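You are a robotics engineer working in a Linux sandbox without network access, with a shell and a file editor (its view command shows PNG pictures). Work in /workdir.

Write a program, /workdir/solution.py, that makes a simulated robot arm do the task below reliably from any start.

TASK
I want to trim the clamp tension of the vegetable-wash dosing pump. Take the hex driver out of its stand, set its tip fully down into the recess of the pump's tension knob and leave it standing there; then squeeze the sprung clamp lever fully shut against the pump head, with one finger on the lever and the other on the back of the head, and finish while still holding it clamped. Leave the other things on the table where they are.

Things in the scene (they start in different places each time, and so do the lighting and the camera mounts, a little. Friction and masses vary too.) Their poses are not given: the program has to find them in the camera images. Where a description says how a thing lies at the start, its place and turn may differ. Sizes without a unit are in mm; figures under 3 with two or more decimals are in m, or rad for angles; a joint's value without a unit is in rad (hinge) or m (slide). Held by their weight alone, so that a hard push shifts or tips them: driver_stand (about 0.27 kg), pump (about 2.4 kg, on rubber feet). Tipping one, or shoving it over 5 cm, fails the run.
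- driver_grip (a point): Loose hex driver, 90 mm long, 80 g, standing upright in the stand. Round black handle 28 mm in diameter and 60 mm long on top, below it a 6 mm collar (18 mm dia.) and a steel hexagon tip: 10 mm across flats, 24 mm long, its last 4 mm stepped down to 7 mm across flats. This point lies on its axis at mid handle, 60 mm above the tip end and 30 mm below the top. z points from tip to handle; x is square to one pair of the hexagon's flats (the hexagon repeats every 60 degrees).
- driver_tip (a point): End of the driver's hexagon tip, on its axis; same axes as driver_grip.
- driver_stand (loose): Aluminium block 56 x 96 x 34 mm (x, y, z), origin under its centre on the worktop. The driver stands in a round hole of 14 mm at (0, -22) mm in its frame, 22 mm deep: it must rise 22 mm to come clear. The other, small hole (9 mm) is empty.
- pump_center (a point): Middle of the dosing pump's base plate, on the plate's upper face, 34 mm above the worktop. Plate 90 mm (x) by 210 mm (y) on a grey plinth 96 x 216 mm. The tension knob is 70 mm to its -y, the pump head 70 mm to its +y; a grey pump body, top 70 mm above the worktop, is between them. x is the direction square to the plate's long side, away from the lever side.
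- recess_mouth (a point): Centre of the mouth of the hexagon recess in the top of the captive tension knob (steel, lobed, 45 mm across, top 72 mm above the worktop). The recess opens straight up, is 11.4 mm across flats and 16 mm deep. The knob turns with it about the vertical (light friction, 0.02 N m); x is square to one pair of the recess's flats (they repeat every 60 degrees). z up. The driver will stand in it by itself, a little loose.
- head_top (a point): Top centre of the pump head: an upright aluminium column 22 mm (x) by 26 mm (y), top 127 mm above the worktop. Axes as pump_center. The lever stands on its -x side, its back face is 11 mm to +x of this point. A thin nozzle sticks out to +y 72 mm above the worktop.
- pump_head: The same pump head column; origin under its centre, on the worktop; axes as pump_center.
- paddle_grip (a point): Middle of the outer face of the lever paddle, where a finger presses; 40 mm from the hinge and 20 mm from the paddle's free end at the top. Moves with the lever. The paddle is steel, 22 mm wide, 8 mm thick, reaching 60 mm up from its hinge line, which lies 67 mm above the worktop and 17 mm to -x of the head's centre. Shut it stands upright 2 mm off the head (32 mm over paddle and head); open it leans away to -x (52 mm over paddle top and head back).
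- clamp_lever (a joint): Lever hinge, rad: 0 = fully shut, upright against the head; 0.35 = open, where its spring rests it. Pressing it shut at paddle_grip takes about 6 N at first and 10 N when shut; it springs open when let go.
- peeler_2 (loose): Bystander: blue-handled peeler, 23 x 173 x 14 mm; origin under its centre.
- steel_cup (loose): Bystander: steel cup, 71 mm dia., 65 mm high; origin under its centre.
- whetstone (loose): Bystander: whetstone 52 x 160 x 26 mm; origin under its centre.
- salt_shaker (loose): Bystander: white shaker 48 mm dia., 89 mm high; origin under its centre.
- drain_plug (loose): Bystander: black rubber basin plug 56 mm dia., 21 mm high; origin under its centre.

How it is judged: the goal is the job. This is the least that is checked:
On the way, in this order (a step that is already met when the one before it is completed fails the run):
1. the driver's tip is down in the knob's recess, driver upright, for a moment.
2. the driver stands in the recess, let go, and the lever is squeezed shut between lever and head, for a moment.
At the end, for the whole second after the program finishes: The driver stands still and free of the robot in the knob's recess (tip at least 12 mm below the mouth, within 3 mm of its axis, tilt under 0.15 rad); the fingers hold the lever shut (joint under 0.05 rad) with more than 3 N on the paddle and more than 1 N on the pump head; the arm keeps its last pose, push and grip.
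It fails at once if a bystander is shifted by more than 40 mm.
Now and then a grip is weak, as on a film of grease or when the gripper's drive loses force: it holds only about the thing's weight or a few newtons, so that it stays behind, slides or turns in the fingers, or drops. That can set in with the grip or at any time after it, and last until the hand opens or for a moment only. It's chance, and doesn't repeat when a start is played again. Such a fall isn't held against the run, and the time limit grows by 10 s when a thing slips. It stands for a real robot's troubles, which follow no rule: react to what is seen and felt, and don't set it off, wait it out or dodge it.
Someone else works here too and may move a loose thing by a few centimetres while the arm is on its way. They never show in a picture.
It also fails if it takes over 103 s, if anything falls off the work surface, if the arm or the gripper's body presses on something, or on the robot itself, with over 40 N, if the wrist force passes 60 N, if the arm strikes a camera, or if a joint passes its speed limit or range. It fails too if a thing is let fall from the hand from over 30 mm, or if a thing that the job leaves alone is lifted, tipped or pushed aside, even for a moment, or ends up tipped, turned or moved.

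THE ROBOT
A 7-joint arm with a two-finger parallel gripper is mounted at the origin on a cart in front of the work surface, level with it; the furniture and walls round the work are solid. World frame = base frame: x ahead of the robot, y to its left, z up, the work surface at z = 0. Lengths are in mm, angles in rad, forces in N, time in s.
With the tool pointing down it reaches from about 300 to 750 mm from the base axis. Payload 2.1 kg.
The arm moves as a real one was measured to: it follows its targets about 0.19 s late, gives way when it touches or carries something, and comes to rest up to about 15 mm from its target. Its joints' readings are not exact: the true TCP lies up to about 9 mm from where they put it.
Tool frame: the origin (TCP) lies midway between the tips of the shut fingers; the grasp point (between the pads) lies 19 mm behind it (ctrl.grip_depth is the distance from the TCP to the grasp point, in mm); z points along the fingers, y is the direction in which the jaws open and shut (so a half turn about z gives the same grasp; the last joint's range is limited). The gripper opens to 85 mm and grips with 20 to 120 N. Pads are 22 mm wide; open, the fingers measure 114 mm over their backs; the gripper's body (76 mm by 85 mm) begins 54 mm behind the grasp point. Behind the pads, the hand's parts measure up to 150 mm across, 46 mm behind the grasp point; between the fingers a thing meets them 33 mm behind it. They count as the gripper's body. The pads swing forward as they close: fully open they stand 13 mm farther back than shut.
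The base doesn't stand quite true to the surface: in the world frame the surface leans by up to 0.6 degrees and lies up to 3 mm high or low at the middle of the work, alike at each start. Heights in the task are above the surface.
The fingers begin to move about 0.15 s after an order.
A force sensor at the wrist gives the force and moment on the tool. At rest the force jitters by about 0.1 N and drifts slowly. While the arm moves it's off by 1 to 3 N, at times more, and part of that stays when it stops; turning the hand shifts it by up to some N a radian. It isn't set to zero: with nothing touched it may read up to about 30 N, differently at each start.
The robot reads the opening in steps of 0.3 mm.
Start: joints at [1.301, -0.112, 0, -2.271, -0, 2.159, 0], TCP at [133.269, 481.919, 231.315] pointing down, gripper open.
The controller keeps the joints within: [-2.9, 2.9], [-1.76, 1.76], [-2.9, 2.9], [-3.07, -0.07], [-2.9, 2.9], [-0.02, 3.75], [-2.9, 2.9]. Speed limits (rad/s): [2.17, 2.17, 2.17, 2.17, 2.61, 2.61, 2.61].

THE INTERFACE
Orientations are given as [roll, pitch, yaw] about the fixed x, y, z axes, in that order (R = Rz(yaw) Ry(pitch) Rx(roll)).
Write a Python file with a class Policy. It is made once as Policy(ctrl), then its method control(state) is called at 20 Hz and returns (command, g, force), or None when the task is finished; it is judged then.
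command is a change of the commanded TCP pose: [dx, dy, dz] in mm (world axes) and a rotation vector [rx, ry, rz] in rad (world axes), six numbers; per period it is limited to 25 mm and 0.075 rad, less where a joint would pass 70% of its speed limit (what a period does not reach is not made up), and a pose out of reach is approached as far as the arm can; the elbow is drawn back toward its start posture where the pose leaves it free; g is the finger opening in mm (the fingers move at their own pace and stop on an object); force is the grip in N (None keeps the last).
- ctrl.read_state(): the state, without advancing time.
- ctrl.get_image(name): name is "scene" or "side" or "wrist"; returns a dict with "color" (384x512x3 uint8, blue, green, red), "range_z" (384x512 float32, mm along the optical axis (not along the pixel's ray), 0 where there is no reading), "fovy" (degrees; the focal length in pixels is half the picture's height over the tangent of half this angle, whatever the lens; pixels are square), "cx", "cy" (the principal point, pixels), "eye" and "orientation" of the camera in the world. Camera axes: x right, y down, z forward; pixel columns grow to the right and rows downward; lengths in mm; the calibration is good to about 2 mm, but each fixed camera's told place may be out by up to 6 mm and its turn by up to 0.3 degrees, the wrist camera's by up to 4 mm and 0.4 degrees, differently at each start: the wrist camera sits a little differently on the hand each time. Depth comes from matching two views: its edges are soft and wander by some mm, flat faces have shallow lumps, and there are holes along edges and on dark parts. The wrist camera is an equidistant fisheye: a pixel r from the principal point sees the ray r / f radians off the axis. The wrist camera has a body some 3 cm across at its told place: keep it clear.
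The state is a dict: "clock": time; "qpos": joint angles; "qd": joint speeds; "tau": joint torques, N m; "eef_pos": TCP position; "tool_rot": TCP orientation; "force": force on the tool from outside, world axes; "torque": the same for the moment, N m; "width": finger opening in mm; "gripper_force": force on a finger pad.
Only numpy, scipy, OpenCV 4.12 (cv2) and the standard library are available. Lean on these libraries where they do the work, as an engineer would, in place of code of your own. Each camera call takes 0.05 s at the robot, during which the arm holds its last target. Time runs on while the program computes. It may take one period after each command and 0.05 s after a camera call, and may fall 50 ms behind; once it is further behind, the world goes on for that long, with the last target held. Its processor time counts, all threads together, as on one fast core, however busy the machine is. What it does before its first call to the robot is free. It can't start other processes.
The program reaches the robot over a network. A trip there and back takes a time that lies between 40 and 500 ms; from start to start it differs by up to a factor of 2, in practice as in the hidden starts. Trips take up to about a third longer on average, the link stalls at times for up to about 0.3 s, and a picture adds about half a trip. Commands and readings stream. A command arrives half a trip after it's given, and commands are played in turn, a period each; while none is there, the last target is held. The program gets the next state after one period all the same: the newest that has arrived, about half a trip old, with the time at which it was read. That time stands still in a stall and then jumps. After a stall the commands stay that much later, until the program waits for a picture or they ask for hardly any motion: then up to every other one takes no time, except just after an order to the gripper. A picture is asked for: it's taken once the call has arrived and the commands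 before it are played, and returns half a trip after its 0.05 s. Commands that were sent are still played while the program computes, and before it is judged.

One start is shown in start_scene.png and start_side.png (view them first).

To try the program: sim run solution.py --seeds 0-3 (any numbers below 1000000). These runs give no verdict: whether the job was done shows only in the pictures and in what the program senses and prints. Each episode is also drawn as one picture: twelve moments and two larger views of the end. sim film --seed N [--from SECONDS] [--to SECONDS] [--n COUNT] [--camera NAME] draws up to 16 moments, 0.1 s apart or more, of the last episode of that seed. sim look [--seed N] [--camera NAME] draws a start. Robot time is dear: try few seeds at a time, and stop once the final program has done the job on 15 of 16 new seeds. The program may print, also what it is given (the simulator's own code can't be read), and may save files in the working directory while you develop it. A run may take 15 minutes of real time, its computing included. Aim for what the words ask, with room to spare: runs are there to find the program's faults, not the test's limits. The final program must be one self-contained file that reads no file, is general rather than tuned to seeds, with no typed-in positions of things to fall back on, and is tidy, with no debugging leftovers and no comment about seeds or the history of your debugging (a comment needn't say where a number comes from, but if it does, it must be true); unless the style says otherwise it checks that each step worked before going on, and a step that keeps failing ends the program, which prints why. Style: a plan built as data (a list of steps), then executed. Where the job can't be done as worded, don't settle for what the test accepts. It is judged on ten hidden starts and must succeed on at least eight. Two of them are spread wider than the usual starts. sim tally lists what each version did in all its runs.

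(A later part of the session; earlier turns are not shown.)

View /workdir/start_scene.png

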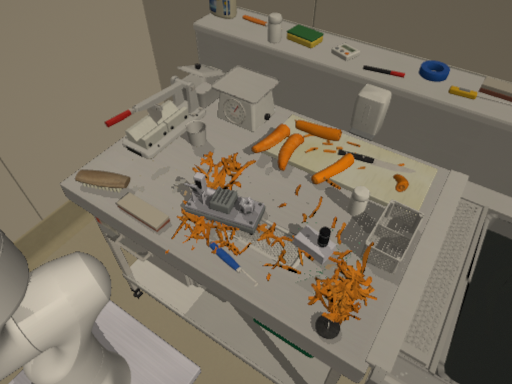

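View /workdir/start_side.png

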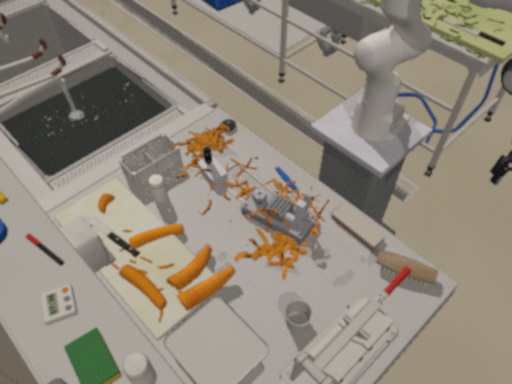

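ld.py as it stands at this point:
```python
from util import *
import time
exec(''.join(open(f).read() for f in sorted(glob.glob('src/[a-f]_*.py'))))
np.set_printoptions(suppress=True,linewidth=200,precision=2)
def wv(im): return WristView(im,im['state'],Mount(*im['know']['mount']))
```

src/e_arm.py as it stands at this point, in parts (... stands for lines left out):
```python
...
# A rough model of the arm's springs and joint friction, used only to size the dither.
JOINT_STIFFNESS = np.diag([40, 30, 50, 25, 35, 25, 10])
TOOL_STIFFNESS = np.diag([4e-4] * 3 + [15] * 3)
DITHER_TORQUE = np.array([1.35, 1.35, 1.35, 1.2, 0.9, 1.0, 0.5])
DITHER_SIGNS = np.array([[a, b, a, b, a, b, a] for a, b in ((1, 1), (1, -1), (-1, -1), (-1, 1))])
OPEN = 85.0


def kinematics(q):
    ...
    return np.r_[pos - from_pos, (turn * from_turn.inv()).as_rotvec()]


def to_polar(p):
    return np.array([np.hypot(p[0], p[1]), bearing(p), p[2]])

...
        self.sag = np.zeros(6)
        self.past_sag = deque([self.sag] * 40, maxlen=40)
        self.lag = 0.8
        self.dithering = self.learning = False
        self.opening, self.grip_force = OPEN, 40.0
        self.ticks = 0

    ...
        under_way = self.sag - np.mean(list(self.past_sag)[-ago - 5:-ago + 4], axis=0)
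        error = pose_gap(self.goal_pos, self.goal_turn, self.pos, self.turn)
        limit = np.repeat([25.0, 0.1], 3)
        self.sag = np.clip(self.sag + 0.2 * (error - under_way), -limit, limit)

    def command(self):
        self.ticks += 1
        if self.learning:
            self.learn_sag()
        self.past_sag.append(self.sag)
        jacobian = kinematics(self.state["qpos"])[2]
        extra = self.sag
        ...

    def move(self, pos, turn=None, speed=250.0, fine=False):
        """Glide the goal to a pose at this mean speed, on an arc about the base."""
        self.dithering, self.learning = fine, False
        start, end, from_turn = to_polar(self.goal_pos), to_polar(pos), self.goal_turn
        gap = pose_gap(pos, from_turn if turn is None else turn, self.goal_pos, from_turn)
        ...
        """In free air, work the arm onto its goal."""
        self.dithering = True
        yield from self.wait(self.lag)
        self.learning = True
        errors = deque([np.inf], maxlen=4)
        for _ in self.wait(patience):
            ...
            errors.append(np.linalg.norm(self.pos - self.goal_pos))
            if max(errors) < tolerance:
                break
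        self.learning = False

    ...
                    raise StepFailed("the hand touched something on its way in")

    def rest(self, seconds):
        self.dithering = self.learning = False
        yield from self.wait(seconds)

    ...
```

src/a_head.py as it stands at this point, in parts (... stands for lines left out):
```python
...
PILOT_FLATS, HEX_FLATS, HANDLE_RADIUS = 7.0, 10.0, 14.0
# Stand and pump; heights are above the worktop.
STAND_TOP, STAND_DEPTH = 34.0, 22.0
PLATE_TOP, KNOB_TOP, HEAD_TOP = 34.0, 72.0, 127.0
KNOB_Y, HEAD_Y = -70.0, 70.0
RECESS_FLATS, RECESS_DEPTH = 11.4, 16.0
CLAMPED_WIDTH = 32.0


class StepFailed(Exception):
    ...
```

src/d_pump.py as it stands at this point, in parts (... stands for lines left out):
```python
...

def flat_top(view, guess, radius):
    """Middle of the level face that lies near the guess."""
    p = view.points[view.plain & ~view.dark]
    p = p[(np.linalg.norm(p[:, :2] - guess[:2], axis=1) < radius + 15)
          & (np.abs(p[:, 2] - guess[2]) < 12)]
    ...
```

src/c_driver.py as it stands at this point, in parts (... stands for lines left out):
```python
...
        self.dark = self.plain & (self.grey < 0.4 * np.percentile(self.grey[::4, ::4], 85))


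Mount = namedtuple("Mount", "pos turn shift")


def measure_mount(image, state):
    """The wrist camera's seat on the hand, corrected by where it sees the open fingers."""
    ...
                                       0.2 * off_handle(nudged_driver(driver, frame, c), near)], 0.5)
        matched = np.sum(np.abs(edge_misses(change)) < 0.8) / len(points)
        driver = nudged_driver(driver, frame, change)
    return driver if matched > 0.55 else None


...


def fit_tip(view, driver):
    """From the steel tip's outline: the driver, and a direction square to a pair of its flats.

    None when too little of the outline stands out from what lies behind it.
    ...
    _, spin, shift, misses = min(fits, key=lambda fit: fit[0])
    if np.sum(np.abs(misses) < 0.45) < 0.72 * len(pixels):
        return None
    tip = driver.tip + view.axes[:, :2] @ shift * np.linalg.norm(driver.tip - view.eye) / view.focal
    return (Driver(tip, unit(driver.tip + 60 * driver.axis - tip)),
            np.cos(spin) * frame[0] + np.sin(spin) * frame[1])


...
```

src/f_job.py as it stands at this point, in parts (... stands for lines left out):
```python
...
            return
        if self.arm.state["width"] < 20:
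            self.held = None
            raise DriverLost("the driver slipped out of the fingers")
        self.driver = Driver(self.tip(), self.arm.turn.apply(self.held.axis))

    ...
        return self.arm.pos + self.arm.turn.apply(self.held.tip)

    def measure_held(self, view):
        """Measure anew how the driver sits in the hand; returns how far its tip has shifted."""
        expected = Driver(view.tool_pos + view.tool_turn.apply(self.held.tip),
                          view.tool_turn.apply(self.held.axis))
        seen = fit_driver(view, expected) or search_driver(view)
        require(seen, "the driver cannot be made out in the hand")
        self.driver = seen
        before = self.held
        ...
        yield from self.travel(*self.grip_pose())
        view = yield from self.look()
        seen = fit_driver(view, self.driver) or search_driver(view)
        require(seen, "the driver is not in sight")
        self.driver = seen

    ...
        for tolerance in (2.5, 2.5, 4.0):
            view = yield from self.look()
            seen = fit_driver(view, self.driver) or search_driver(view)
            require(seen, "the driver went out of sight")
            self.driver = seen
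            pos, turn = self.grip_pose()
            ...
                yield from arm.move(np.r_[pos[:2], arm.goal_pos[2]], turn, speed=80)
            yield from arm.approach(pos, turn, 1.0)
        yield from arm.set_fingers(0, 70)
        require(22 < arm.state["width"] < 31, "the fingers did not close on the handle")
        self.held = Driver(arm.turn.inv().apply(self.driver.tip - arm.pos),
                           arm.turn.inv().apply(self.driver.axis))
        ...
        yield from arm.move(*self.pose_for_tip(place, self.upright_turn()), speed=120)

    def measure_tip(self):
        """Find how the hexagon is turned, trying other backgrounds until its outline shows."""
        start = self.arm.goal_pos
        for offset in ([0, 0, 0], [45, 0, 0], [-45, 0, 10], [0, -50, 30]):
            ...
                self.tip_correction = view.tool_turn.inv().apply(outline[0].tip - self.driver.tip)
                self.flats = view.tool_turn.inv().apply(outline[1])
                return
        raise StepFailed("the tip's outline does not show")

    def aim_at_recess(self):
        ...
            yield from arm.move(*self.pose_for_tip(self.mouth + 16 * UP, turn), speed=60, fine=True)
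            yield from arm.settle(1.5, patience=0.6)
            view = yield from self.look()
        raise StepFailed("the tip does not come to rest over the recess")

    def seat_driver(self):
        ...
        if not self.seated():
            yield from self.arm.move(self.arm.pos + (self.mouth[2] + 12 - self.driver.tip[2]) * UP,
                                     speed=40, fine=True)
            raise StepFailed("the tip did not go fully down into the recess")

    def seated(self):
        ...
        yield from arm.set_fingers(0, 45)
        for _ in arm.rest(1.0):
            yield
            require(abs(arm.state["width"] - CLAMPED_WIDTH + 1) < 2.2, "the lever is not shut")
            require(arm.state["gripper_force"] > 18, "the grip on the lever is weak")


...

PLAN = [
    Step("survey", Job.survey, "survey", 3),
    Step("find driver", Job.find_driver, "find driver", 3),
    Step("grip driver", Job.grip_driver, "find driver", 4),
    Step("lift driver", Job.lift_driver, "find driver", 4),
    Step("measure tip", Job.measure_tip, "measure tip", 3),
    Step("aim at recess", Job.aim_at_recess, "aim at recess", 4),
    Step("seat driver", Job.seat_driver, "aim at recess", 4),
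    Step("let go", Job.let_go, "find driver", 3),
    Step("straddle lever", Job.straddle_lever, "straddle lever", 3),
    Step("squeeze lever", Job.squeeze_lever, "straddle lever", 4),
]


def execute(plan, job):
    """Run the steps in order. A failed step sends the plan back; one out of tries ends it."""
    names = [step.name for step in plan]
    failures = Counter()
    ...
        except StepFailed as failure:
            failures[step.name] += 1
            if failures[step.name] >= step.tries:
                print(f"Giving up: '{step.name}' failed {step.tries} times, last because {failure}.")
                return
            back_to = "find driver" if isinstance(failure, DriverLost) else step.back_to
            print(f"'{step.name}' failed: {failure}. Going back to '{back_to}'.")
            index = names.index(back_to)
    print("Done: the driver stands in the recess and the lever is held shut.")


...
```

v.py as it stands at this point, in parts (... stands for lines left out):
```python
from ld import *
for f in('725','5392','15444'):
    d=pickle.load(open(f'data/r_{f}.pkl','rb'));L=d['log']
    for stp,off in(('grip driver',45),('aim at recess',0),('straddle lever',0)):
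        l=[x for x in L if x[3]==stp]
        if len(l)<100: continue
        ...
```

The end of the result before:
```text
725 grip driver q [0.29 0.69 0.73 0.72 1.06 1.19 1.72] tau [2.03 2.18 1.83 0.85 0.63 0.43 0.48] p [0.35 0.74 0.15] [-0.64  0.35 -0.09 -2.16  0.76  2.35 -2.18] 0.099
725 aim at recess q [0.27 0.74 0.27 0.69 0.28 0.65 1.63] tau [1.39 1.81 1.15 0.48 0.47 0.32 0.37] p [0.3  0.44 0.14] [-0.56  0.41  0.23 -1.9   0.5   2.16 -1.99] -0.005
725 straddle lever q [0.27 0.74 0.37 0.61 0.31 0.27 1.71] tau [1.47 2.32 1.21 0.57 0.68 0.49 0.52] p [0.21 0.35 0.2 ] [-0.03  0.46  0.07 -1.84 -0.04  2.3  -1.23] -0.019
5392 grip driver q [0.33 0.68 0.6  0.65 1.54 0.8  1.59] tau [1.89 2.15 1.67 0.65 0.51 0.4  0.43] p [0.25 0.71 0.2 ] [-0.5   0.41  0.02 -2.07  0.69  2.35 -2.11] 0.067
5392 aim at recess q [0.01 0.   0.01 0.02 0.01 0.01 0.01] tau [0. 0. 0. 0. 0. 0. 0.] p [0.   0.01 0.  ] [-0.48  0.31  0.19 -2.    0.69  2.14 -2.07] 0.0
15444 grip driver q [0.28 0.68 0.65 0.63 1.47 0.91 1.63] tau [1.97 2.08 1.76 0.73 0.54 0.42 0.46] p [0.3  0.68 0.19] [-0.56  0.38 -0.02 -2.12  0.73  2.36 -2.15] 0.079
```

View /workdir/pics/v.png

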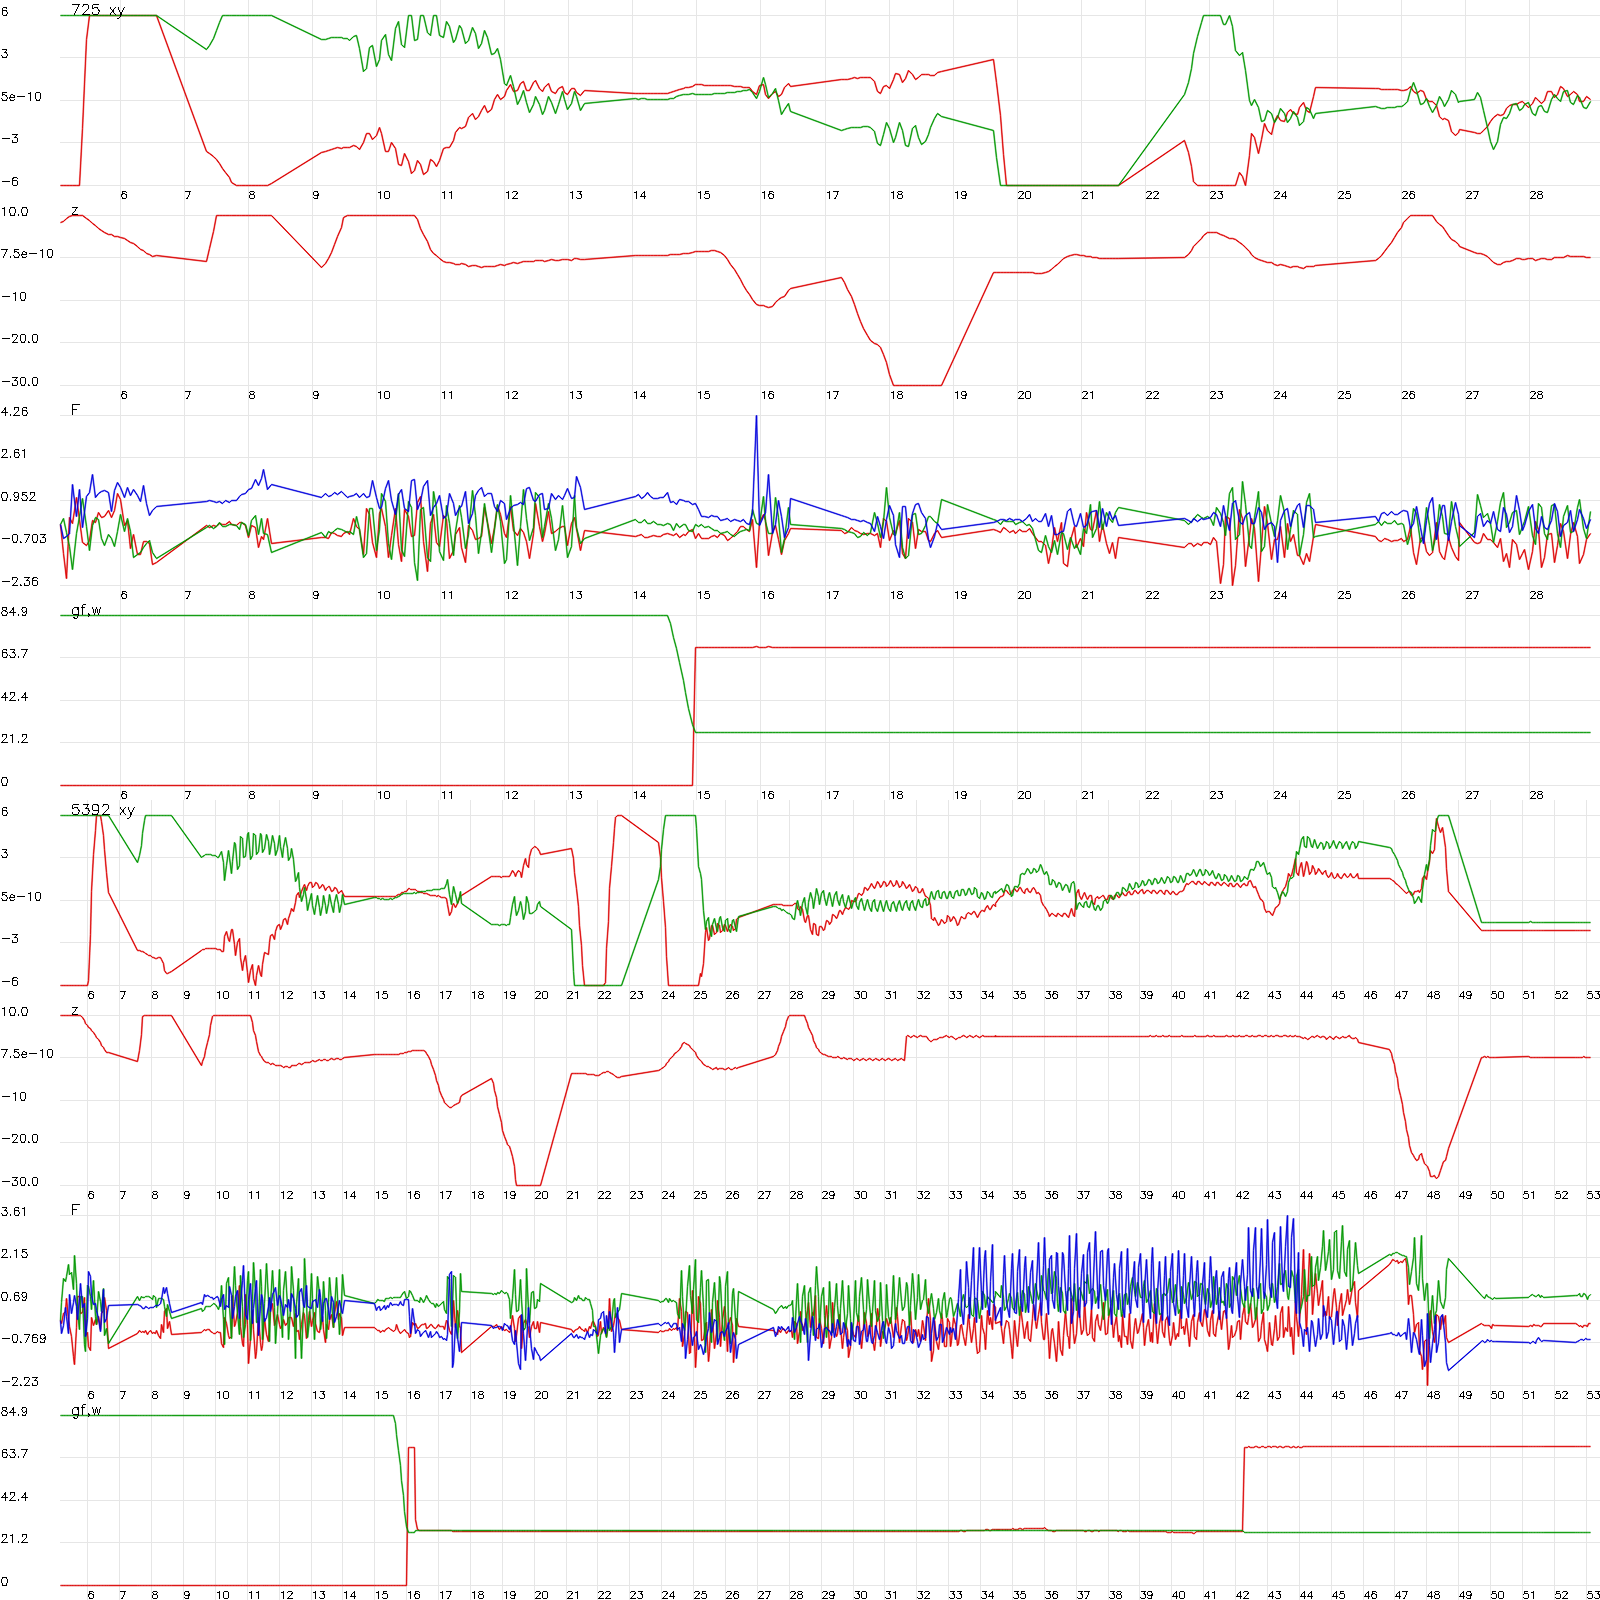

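```bash
cd /workdir; cat > ed.py <<'E'
def sub(f,a,b):
    s=open(f).read();assert s.count(a)==1,(f,a,s.count(a));open(f,'w').write(s.replace(a,b))
E
python3 - <<'E'
from ed import sub
f='src/e_arm.py'
sub(f,'[1.35, 1.35, 1.35, 1.2, 0.9, 1.0, 0.5]','[1.35, 1.55, 1.35, 1.35, 0.9, 1.15, 0.45]')
sub(f,'''        self.dithering = self.learning = False
        self.opening,''','''        self.dithering, self.learning = False, NO_AXES
        self.opening,''')
sub(f,'''        self.sag = np.clip(self.sag + 0.2 * (error - under_way), -limit, limit)''','''        self.sag = np.clip(self.sag + 0.2 * self.learning * (error - under_way), -limit, limit)''')
sub(f,'''        if self.learning:
            self.learn_sag()
''','''        self.learn_sag()
''')
sub(f,'= fine, False','= fine, NO_AXES')
sub(f,'self.learning = True','self.learning = ALL_AXES')
sub(f,'''        self.dithering = self.learning = False
''','''        self.dithering, self.learning = False, NO_AXES
''')
sub(f,'self.learning = False','self.learning = NO_AXES')
sub(f,'OPEN = 85.0\n','NO_AXES, LEVEL_AXES, ALL_AXES = np.zeros(6), np.array([1, 1, 0, 0, 0, 0]), np.ones(6)\nOPEN = 85.0\n')
sub(f,'''def to_polar(p):''','''def reachable(pos, turn):
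    """Whether the arm can take this pose away from joint limits and singularities."""
    q = np.array([bearing(pos), 0.2, 0, -2.2, 0, 2.4, -yaw_from_outward(pos, turn)])
    for _ in range(30):
        at_pos, at_turn, jacobian = kinematics(q)
        jacobian[:, 2] = 0      # the controller draws the elbow back to upright
        jacobian[:3] /= 1000
        gap = pose_gap(pos, turn, at_pos, at_turn) / np.repeat([1000, 1], 3)
        step = np.linalg.pinv(jacobian) @ gap
        q += step / max(1, np.abs(step).max() / 0.15)
    return (np.linalg.norm(gap) < 0.002 and np.linalg.svd(jacobian)[1][-1] > 0.11
            and np.all((q > JOINT_LOW + 0.12) & (q < JOINT_HIGH - 0.12)))


def yaw_from_outward(pos, turn):
    return wrap(bearing(turn.apply([0, 1, 0])) + np.pi / 2 - bearing(pos))


def to_polar(p):''')
f='src/d_pump.py'
open(f,'a').write('''def fit_pump_yaw(view, middle, yaw):
    """Refine the pump's yaw on the outline of its body's top, whose rough middle is given."""
    p = Rotation.from_euler("z", -yaw).apply(view.points[view.valid] - middle)
    p = p[box(p[:, 0], p[:, 1], 84, 74) & (np.abs(p[:, 2]) < 8)]
    require(len(p) > 300, "the pump's body is not in sight")
    top = p[np.abs(p[:, 2] - np.median(p[:, 2])) < 2.5]
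    turns = np.radians(np.arange(-8, 8.1, 0.5))
    areas = [np.ptp(np.percentile(Rotation.from_euler("z", -turn).apply(top)[:, :2], [1, 99], axis=0),
                    axis=0).prod() for turn in turns]
    return yaw + turns[np.argmin(areas)]


''')
sub('src/a_head.py','PLATE_TOP, KNOB_TOP, HEAD_TOP = 34.0,','BODY_TOP, KNOB_TOP, HEAD_TOP = 70.0,')
sub('src/d_pump.py','view.plain & ~view.dark','view.plain')
f='src/c_driver.py'
sub(f,'''

Mount = namedtuple''','''
    def leave_out(self, driver):
        """Drop the driver from the pixels that other things are measured on."""
        along, off = along_and_off(driver, self.points[self.plain])
        self.plain[self.plain] = (along < -4) | (along > DRIVER_LENGTH + 6) | (off > 22)


Mount = namedtuple''')
E
cat > src/f_job.py <<'E'
# ---------------------------------------------------------------- the job

LEAN = 0.5           # of the hand from the driver's axis: enough for the camera to see the tip
FALLEN_LEAN = 0.9    # the same for a fallen driver, so that the hand clears the worktop
SIDEWAYS = 1.4       # hand yaw from the outward direction; leaning outward is near a singularity
TRAVEL_HEIGHT = 185.0
DRIVER_GRIP, LEVER_GRIP = 70.0, 45.0
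WEAK = 0.7           # share of the ordered force under which a grip counts as weak
NARROW = 48.0        # finger opening for picking up a fallen driver


class DriverLost(StepFailed):
    """The driver has left the hand unbidden."""


def tilt_of(axis):
    return np.arccos(np.clip(axis[2], -1, 1))


def has_fallen(driver):
    return tilt_of(driver.axis) > 0.45


def hand_fits(points, pos, turn, opening):
    """Whether the hand in this pose is clear of the points, stray depth readings aside."""
    x, y, z = turn.inv().apply(points - pos).T
    fingers = box(x, np.abs(y) - opening / 2 - 7, 24, 14) & (z < -6)
    links = box(x, y, 44, opening + 70) & (z < -50)
    body = box(x, y, 82, 92) & (z < -70)
    return np.sum(fingers | links | body) < 30


class Job:
    """What is known of the scene, and the actions and conditions that the plan names."""

    def __init__(self, ctrl, arm):
        self.ctrl, self.arm = ctrl, arm
        self.mount = None
        self.pump = self.pump_yaw = self.mouth = self.head = None
        self.obstacles = None   # points of the things round the driver
        self.driver = None      # in the world, when last known
        self.held = None        # in the tool frame, while in the hand
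        self.flats = None       # square to the held driver's flats, in the tool frame
        self.tip_correction = np.zeros(3)   # tip's own outline against the handle's fit

    # Looking

    def look(self):
        yield from self.arm.rest(0.2)
        asked = self.arm.state["clock"]
        image = self.ctrl.get_image("wrist")
        state = self.ctrl.read_state()
        # The time a picture takes tells the link's delay, and so how late the arm answers.
        lag = np.clip(0.6 * (state["clock"] - asked) + 0.4, 0.4, 1.2)
        self.arm.lag += 0.5 * (lag - self.arm.lag)
        self.arm.recent.clear()
        self.arm.sense(state)
        self.watch_grip()
        return WristView(image, state, self.mount)

    def on_pump(self, x, y, z):
        return self.pump + Rotation.from_euler("z", self.pump_yaw).apply([x, y, z])

    def spot_pump(self, view):
        yaws = self.pump_yaw + np.radians(np.arange(-18, 19, 6))
        self.pump, self.pump_yaw = rough_pump(HeightMap([view]), yaws)

    def spot_driver(self, view):
        seen = fit_driver(view, self.driver) or search_driver(view)
        if seen:
            self.driver = seen
            view.leave_out(seen)
            self.obstacles = view.points[view.plain]
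        return seen

    def tip(self):
        return self.arm.pos + self.arm.turn.apply(self.held.tip)

    def watch_grip(self):
        if self.held is None:
            return
        if self.arm.state["width"] < 20:
            self.held = None
            raise DriverLost("the driver slipped out of the fingers")
        self.driver = Driver(self.tip(), self.arm.turn.apply(self.held.axis))

    def grip_is_firm(self):
        return self.arm.state["gripper_force"] > WEAK * self.arm.grip_force

    def measure_held(self, view):
        """Measure anew how the driver sits in the hand; returns how far its tip has shifted."""
        require(self.spot_driver(view), "the driver cannot be made out in the hand")
        before, to_tool = self.held, view.tool_turn.inv()
        self.held = Driver(to_tool.apply(self.driver.tip - view.tool_pos) + self.tip_correction,
                           to_tool.apply(self.driver.axis))
        return self.held.tip - before.tip

    def seated(self):
        gap = self.driver.tip - self.mouth
        return (abs(gap[2] + RECESS_DEPTH) < 2.5 and np.linalg.norm(gap[:2]) < 6
                and tilt_of(self.driver.axis) < 0.14)

    # Moving

    def swing(self, pos, turn, speed=250.0):
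        """A move whose long turns go by way of a plumb hand, inside the last joint's range."""
        arm = self.arm
        yaws = yaw_from_outward(arm.goal_pos, arm.goal_turn), yaw_from_outward(pos, turn)
        if np.ptp(yaws) > 1.8:
            halfway = (arm.goal_pos + pos) / 2
            yield from arm.move(halfway, hand_turn(bearing(halfway) + np.mean(yaws)), speed)
        yield from arm.move(pos, turn, speed)

    def rise(self):
        if self.arm.goal_pos[2] < TRAVEL_HEIGHT - 5:
            yield from self.arm.move(np.r_[self.arm.goal_pos[:2], TRAVEL_HEIGHT], speed=130)

    def travel(self, pos, turn):
        """Take the hand to above a pose, over the top of everything."""
        yield from self.rise()
        yield from self.swing(np.r_[pos[:2], max(pos[2], TRAVEL_HEIGHT)], turn)

    def upright_turn(self, jaws):
        """The hand orientation that holds the driver upright, jaws opening in this direction."""
        return Rotation.align_vectors([UP, jaws], [self.held.axis, [0, 1, 0]], [np.inf, 1])[0]

    def pose_for_tip(self, place, turn=None):
        if turn is None:
            turn = self.upright_turn(heading(bearing(place) + SIDEWAYS - np.pi / 2))
        return place - turn.apply(self.held.tip), turn

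    def pose_for_grasp(self, point, turn):
        return point + turn.apply([0, 0, self.ctrl.grip_depth]), turn

    def leaning_grip(self, driver):
        """The pose for a grip with which the driver can be put into the recess."""
        tip, axis = driver
        tipped = Rotation.align_vectors([axis], [UP])[0]
        if has_fallen(driver):
            return self.pose_for_grasp(tip + 66 * axis + 10 * UP,
                                       tipped * hand_turn(bearing(axis), FALLEN_LEAN))
        return self.pose_for_grasp(tip + 68 * axis, tipped * hand_turn(bearing(tip) + SIDEWAYS, LEAN))

    def can_grip(self, driver):
        pose = self.leaning_grip(driver)
        return hand_fits(self.obstacles, *pose, NARROW) and reachable(*pose)

    def close_on_driver(self, grip):
        """Bring the fingers round the handle, following it if it has been moved, and shut them."""
        arm = self.arm
        arm.opening = NARROW if has_fallen(self.driver) else OPEN
        pos, turn = grip(self.driver)
        if arm.goal_pos[2] > pos[2] + 50:
            yield from self.swing(pos + 45 * UP, turn, speed=120)
        for tolerance in (2.5, 2.5, 4.0, 4.0):
            view = yield from self.look()
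            require(self.spot_driver(view), "the driver went out of sight")
            pos, turn = grip(self.driver)
            if np.linalg.norm(pos - view.tool_pos) < tolerance:
                break
            if np.linalg.norm((pos - view.tool_pos)[:2]) > 18:
                yield from arm.move(np.r_[arm.goal_pos[:2], pos[2] + 45], speed=100)
                yield from arm.move(pos + 45 * UP, turn, speed=100)
            yield from arm.approach(pos, turn, 1.2)
        else:
            raise StepFailed("the hand does not come to rest round the driver")
        yield from arm.set_fingers(0, DRIVER_GRIP)
        require(22 < arm.state["width"] < 31, "the fingers did not close on the handle")
        require(self.grip_is_firm(), "the grip on the driver is weak")

    def feel_in(self):
        """Lower the tip into the recess with a light push, circling wherever it is held up."""
        arm = self.arm
        turn = self.upright_turn(arm.goal_turn.apply([0, 1, 0]))
        arm.dithering, arm.learning = True, LEVEL_AXES
        depths = deque(maxlen=10)
        centre, height, circling = self.mouth[:2], self.tip()[2], 0.0
        for tick in range(round(15 / PERIOD)):
            tip = self.tip()
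            depths.append(self.mouth[2] - tip[2])
            held_up = tick * PERIOD > arm.lag + 0.7 and depths[-1] - depths[0] < 0.7
            at_bottom = held_up and depths[-1] > RECESS_DEPTH - 2
            if at_bottom or depths[-1] > RECESS_DEPTH + 3 or circling > 7:
                return
            engaged = depths[-1] > PILOT_END + 3
            if engaged and not held_up:
                centre, circling = centre + 0.1 * (tip[:2] - centre), 0.0
            elif held_up:
                circling += PERIOD
            if held_up or depths[-1] > PILOT_END:
                arm.learning = NO_AXES
            # The arm is a soft spring: limiting how far the goal leads the tip limits the push.
            lead = 7.0 if engaged else 5.0 if self.grip_is_firm() else 4.0
            height = max(height - (6.0 if engaged else 3.5) * PERIOD, tip[2] - lead)
            radius = min(0.5 + 0.55 * circling, 3 * circling)
            twist = Rotation.from_euler("z", 0.03 * circling * np.sin(2.6 * circling))
            arm.goal_pos, arm.goal_turn = self.pose_for_tip(
                np.r_[centre, height] + radius * heading(4.5 * circling), twist * turn)
            yield

    def lever_pose(self, x):
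        """The pads abreast of the paddle, their middle x beyond the head's centre."""
        return self.pose_for_grasp(self.head + x * heading(self.pump_yaw) - 16 * UP,
                                   hand_turn(self.pump_yaw + np.pi / 2))

    # Conditions under which a step is not needed

    def driver_is_placed(self):
        return self.held is None and self.mouth is not None and self.seated()

    def driver_is_handy(self):
        return not has_fallen(self.driver) or self.can_grip(self.driver)

    # The steps

    def survey(self):
        self.mount = measure_mount(self.ctrl.get_image("wrist"), self.ctrl.read_state())
        heights = HeightMap([View(self.ctrl.get_image(name), False) for name in ("scene", "side")])
        self.pump, self.pump_yaw = rough_pump(heights, np.radians(np.arange(-180, 180, 10)))
        self.driver = Driver(rough_stand(heights) + (STAND_TOP - STAND_DEPTH) * UP, UP)
        yield

    def find_driver(self):
        """Look where the driver was last, and failing that from higher up and round about."""
        last = self.driver.tip
        outlooks = [(np.r_[last[:2], 230] + aside * heading(bearing(last) + np.pi / 2),
                     hand_turn(bearing(last) + yaw, -0.25))
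                    for aside, yaw in ((0, 0.7), (-150, 0), (150, 0))]
        if self.arm.state["width"] > 20 and not has_fallen(self.driver):
            outlooks.insert(0, self.leaning_grip(self.driver))
        if self.arm.opening < OPEN:
            self.held = None
            yield from self.arm.rest(0.05)
            yield from self.arm.set_fingers(NARROW if has_fallen(self.driver) else OPEN, DRIVER_GRIP)
        for outlook in outlooks:
            yield from self.rise()
            self.arm.opening = OPEN
            yield from self.travel(*outlook)
            if self.spot_driver((yield from self.look())):
                return
        raise StepFailed("the driver is not in sight")

    def turn_driver(self):
        """Lay a fallen driver down again so that the leaning grip can take it."""
        arm, axis = self.arm, self.driver.axis
        middle = self.driver.tip + 55 * axis

        def laid(angle, shift):
            turned = Rotation.from_euler("z", angle).apply(axis)
            return Driver(middle + shift - 55 * turned, turned)

        def suits(angle, shift):
            along, off = along_and_off(laid(angle, shift), self.obstacles)
            return (np.sum((along > -8) & (along < DRIVER_LENGTH + 8) & (off < 10)) < 10
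                    and all(self.can_grip(laid(angle + spare, shift)) for spare in (-0.15, 0.15)))

        shifts = [np.zeros(3)]
        if middle[2] < self.pump[2] + 2 * HANDLE_RADIUS:
            shifts += [50 * heading(angle) for angle in np.arange(4) * np.pi / 2]
        choices = [(angle, shift) for shift in shifts for angle in sorted(np.arange(-3, 3.1, 0.5), key=abs)]
        choice = next((choice for choice in choices if suits(*choice)), None)
        require(choice, "there is no room to pick up the fallen driver")
        angle, shift = choice
        yaw = bearing(middle) + wrap(bearing(axis) - bearing(middle) + angle / 2, np.pi) - angle / 2

        def plumb_grip(driver):
            return self.pose_for_grasp(driver.tip + 55 * driver.axis + 8 * UP, hand_turn(yaw))

        yield from self.travel(*plumb_grip(self.driver))
        yield from self.close_on_driver(plumb_grip)
        down = arm.goal_pos
        yield from arm.move(down + 25 * UP, speed=60)
        yield from arm.move(down + shift + 25 * UP, hand_turn(yaw + angle), speed=100)
        yield from arm.move(down + shift, speed=50)
        yield from arm.wait(0.3)
        yield from arm.set_fingers(NARROW, DRIVER_GRIP)
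        self.driver = laid(angle, shift)
        yield from self.travel(*self.leaning_grip(self.driver))
        require(self.spot_driver((yield from self.look())) and self.driver_is_handy(),
                "the driver still lies awkwardly")

    def grip_driver(self):
        arm = self.arm
        pos, turn = self.leaning_grip(self.driver)
        if (turn * arm.goal_turn.inv()).magnitude() > 0.3:
            yield from self.travel(pos, turn)
        yield from self.close_on_driver(self.leaning_grip)
        self.held = Driver(*arm.turn.inv().apply([self.driver.tip - arm.pos, self.driver.axis]))
        self.tip_correction = np.zeros(3)

    def lift_driver(self):
        arm = self.arm
        start, rested = arm.goal_pos, self.driver
        yield from arm.move(start + 13 * UP, speed=30, fine=True)
        yield from arm.wait(0.2)
        shift = self.measure_held((yield from self.look()))
        if shift @ arm.turn.inv().apply(UP) < -3 or not self.grip_is_firm():
            yield from arm.move(arm.goal_pos - (self.driver.tip - rested.tip)[2] * UP, speed=30)
            raise StepFailed("the grip on the driver does not hold")
        yield from arm.move(start + (STAND_DEPTH + 10) * UP, speed=50, fine=True)
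        if has_fallen(rested):
            yield from self.rise()
        place = np.r_[rested.tip[:2], self.pump[2] + KNOB_TOP + 35]
        yield from self.swing(*self.pose_for_tip(place), speed=120)

    def measure_tip(self):
        """Find how the hexagon is turned, trying other backgrounds until its outline shows."""
        start = self.arm.goal_pos
        for offset in ([0, 0, 0], [50, 0, 0], [-50, 0, 10], [0, -50, 30]):
            if any(offset):
                yield from self.arm.move(start + offset, speed=120)
            view = yield from self.look()
            self.measure_held(view)
            outline = fit_tip(view, self.driver)
            if outline:
                self.tip_correction, self.flats = view.tool_turn.inv().apply(outline)
                return
        raise StepFailed("the tip's outline does not show")

    def aim_at_recess(self):
        arm = self.arm
        yield from arm.move(*self.pose_for_tip(self.on_pump(0, KNOB_Y, KNOB_TOP + 35)), speed=160)
        view = yield from self.look()
        self.measure_held(view)
        self.spot_pump(view)
        self.mouth = self.on_pump(0, KNOB_Y, KNOB_TOP)
        for _ in range(4):
            self.mouth, recess_flats = fit_knob(view, self.mouth)
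            turn = self.upright_turn(arm.goal_turn.apply([0, 1, 0]))
            twist = wrap(recess_flats - bearing(turn.apply(self.flats)), np.pi / 3)
            turn = Rotation.from_euler("z", twist) * turn
            hover = self.mouth + 16 * UP
            if np.linalg.norm(self.driver.tip - hover) < 8 and abs(twist) < 0.12:
                yield from arm.approach(*self.pose_for_tip(self.mouth + 3 * UP, turn), 0.6, speed=20)
                return
            yield from arm.move(*self.pose_for_tip(hover, turn), speed=60, fine=True)
            yield from arm.settle(1.5, patience=0.6)
            view = yield from self.look()
            self.measure_held(view)
        raise StepFailed("the tip does not come to rest over the recess")

    def seat_driver(self):
        for _ in range(3):
            yield from self.feel_in()
            shift = self.measure_held((yield from self.look()))
            if self.seated():
                return
            gap = self.driver.tip - self.mouth
            entered = -RECESS_DEPTH < gap[2] < -2.5 and np.linalg.norm(gap[:2]) < 4
            if not (entered and np.linalg.norm(shift) > 1.5):
                break
        yield from self.arm.move(self.arm.pos + (12 - gap[2]) * UP, speed=40, fine=True)
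        raise StepFailed("the tip did not go fully down into the recess")

    def let_go(self):
        arm = self.arm
        yield from arm.move(arm.pos - UP, arm.turn, fine=True)
        yield from arm.rest(0.1)
        self.held = None
        yield from arm.set_fingers(OPEN, DRIVER_GRIP)
        yield from self.rise()
        view = yield from self.look()
        require(self.spot_driver(view) and self.seated(), "the driver did not stay in the recess")

    def straddle_lever(self):
        arm = self.arm
        if arm.opening < OPEN:
            yield from arm.set_fingers(OPEN, LEVER_GRIP)
        self.head = self.on_pump(0, HEAD_Y, HEAD_TOP)
        yield from self.travel(*self.lever_pose(OPEN_CLAMP_MIDDLE))
        view = yield from self.look()
        self.spot_pump(view)
        self.head = flat_top(view, self.on_pump(0, HEAD_Y, HEAD_TOP), 19)
        self.pump_yaw = fit_pump_yaw(view, self.on_pump(0, 0, BODY_TOP), self.pump_yaw)
        pos, turn = self.lever_pose(OPEN_CLAMP_MIDDLE)
        yield from arm.move(pos + 45 * UP, turn, speed=100)
        yield from arm.approach(pos, turn, 1.2)
        planned = self.head
        self.head = flat_top((yield from self.look()), planned, 19)
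        require(np.linalg.norm(self.head - planned) < 6, "the pump head is not between the fingers")

    def squeeze_lever(self):
        arm = self.arm
        yield from arm.move(*self.lever_pose(SHUT_CLAMP_MIDDLE), speed=30, fine=True)
        yield from arm.rest(0.1)
        yield from arm.set_fingers(0, LEVER_GRIP)
        for _ in arm.wait(0.6):
            yield
            require(-3 < arm.state["width"] - CLAMPED_WIDTH < 0.5, "the lever is not shut")
            require(self.grip_is_firm(), "the grip on the lever is weak")


Step = namedtuple("Step", "name action back_to tries unless", defaults=[None])

PLAN = [
    Step("survey", Job.survey, "survey", 3),
    Step("find driver", Job.find_driver, "find driver", 2),
    Step("turn driver", Job.turn_driver, "find driver", 3, Job.driver_is_handy),
    Step("grip driver", Job.grip_driver, "find driver", 4, Job.driver_is_placed),
    Step("lift driver", Job.lift_driver, "find driver", 4, Job.driver_is_placed),
    Step("measure tip", Job.measure_tip, "measure tip", 3, Job.driver_is_placed),
    Step("aim at recess", Job.aim_at_recess, "aim at recess", 5, Job.driver_is_placed),
    Step("seat driver", Job.seat_driver, "aim at recess", 4, Job.driver_is_placed),
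    Step("let go", Job.let_go, "find driver", 3, Job.driver_is_placed),
    Step("straddle lever", Job.straddle_lever, "straddle lever", 4),
    Step("squeeze lever", Job.squeeze_lever, "straddle lever", 4),
]
AFTER_A_DROP = "find driver"


def execute(plan, job):
    """Run the steps in order. A failed step sends the plan back; one out of tries ends it."""
    names = [step.name for step in plan]
    failures = Counter()
    index = 0
    while index < len(plan):
        step = plan[index]
        index += 1
        if step.unless and step.unless(job):
            continue
        try:
            for _ in step.action(job):
                yield
                job.watch_grip()
        except StepFailed as failure:
            failures[step.name] += 1
            if failures[step.name] >= step.tries:
                print(f"Giving up: '{step.name}' failed {step.tries} times, last because {failure}.")
                return
            back_to = AFTER_A_DROP if isinstance(failure, DriverLost) else step.back_to
            print(f"'{step.name}' failed: {failure}. Going back to '{back_to}'.")
            index = names.index(back_to)
    print("Done: the driver stands in the recess and the lever is held shut.")


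class Policy:
    def __init__(self, ctrl):
        self.arm = Arm(ctrl.read_state())
        self.run = execute(PLAN, Job(ctrl, self.arm))

    def control(self, state):
        self.arm.sense(state)
        try:
            next(self.run)
        except StopIteration:
            return None
        return self.arm.command()
E
python3 - <<'E'
from ed import sub
sub('src/a_head.py','CLAMPED_WIDTH = 32.0\n','''# Paddle and head together: their width when shut, and their middle from the head's centre.
CLAMPED_WIDTH, SHUT_CLAMP_MIDDLE, OPEN_CLAMP_MIDDLE = 32.0, -5.0, -15.0
''')
f='src/c_driver.py'
sub(f,'''    tip = driver.tip + view.axes[:, :2] @ shift * np.linalg.norm(driver.tip - view.eye) / view.focal
    return (Driver(tip, unit(driver.tip + 60 * driver.axis - tip)),
            np.cos(spin) * frame[0] + np.sin(spin) * frame[1])''','''    return (view.axes[:, :2] @ shift * np.linalg.norm(driver.tip - view.eye) / view.focal,
            np.cos(spin) * frame[0] + np.sin(spin) * frame[1])''')
sub(f,"outline: the driver, and a direction square to a pair of its flats.","outline: a correction to its place, and a direction square to its flats.")
sub('src/dev.txt',"('ctrl','arm')","('ctrl','arm','obstacles')")
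E
cat > v.py <<'E'
from ld import *
m0=HeightMap.match
def m(s,*a):
    r=m0(s,*a);print('  score',round(float(r[0]),2),r[1].round(),round(r[2],2),end=' ');return r
HeightMap.match=m
for f in('725','5392','15444'):
    d=pickle.load(open(f'data/r_{f}.pkl','rb'))
    for im in d['ims']:
        if im['step'] in('aim at recess','straddle lever'):
            v=wv(im);j=Job(None,None);vars(j).update(im['know']);j.driver=Driver(*j.driver);print(f,im['step'],end='')
            if 'aim' in im['step']: j.spot_driver(v)
            j.spot_pump(v)
            if 'aim' in im['step']: print(j.on_pump(0,-70,72),*fit_knob(v,j.on_pump(0,-70,72)))
            else: print(j.on_pump(0,70,127),flat_top(v,j.on_pump(0,70,127),19),fit_pump_yaw(v,j.on_pump(0,0,70),j.pump_yaw))
        if im['step'] in('find driver','let go','measure tip'):
            t=time.process_time();print(f,im['step'],search_driver(wv(im)),im['know']['driver'][0],time.process_time()-t)
E
python3 v.py
```

```text
725 find driver Driver(tip=array([ 471.81, -313.57,   21.35]), axis=array([-0.  ,  0.04,  1.  ])) [ 468.   -304.      9.21] 0.19810565999999996
725 measure tip None [ 474.81 -314.33   56.98] 0.05456952000000004
725 aim at recess
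Traceback (most recent call last):
  File "<stdin>", line 17, in <module>
  File "/workdir/ed.py", line 2, in sub
    s=open(f).read();assert s.count(a)==1,(f,a,s.count(a));open(f,'w').write(s.replace(a,b))
                            ^^^^^^^^^^^^^
AssertionError: ('src/e_arm.py', 'self.learning = False', 3)
Traceback (most recent call last):
  File "/workdir/v.py", line 11, in <module>
    if 'aim' in im['step']: j.spot_driver(v)
                            ~~~~~~~~~~~~~^^^
  File "<string>", line 707, in spot_driver
AttributeError: 'WristView' object has no attribute 'leave_out'
```

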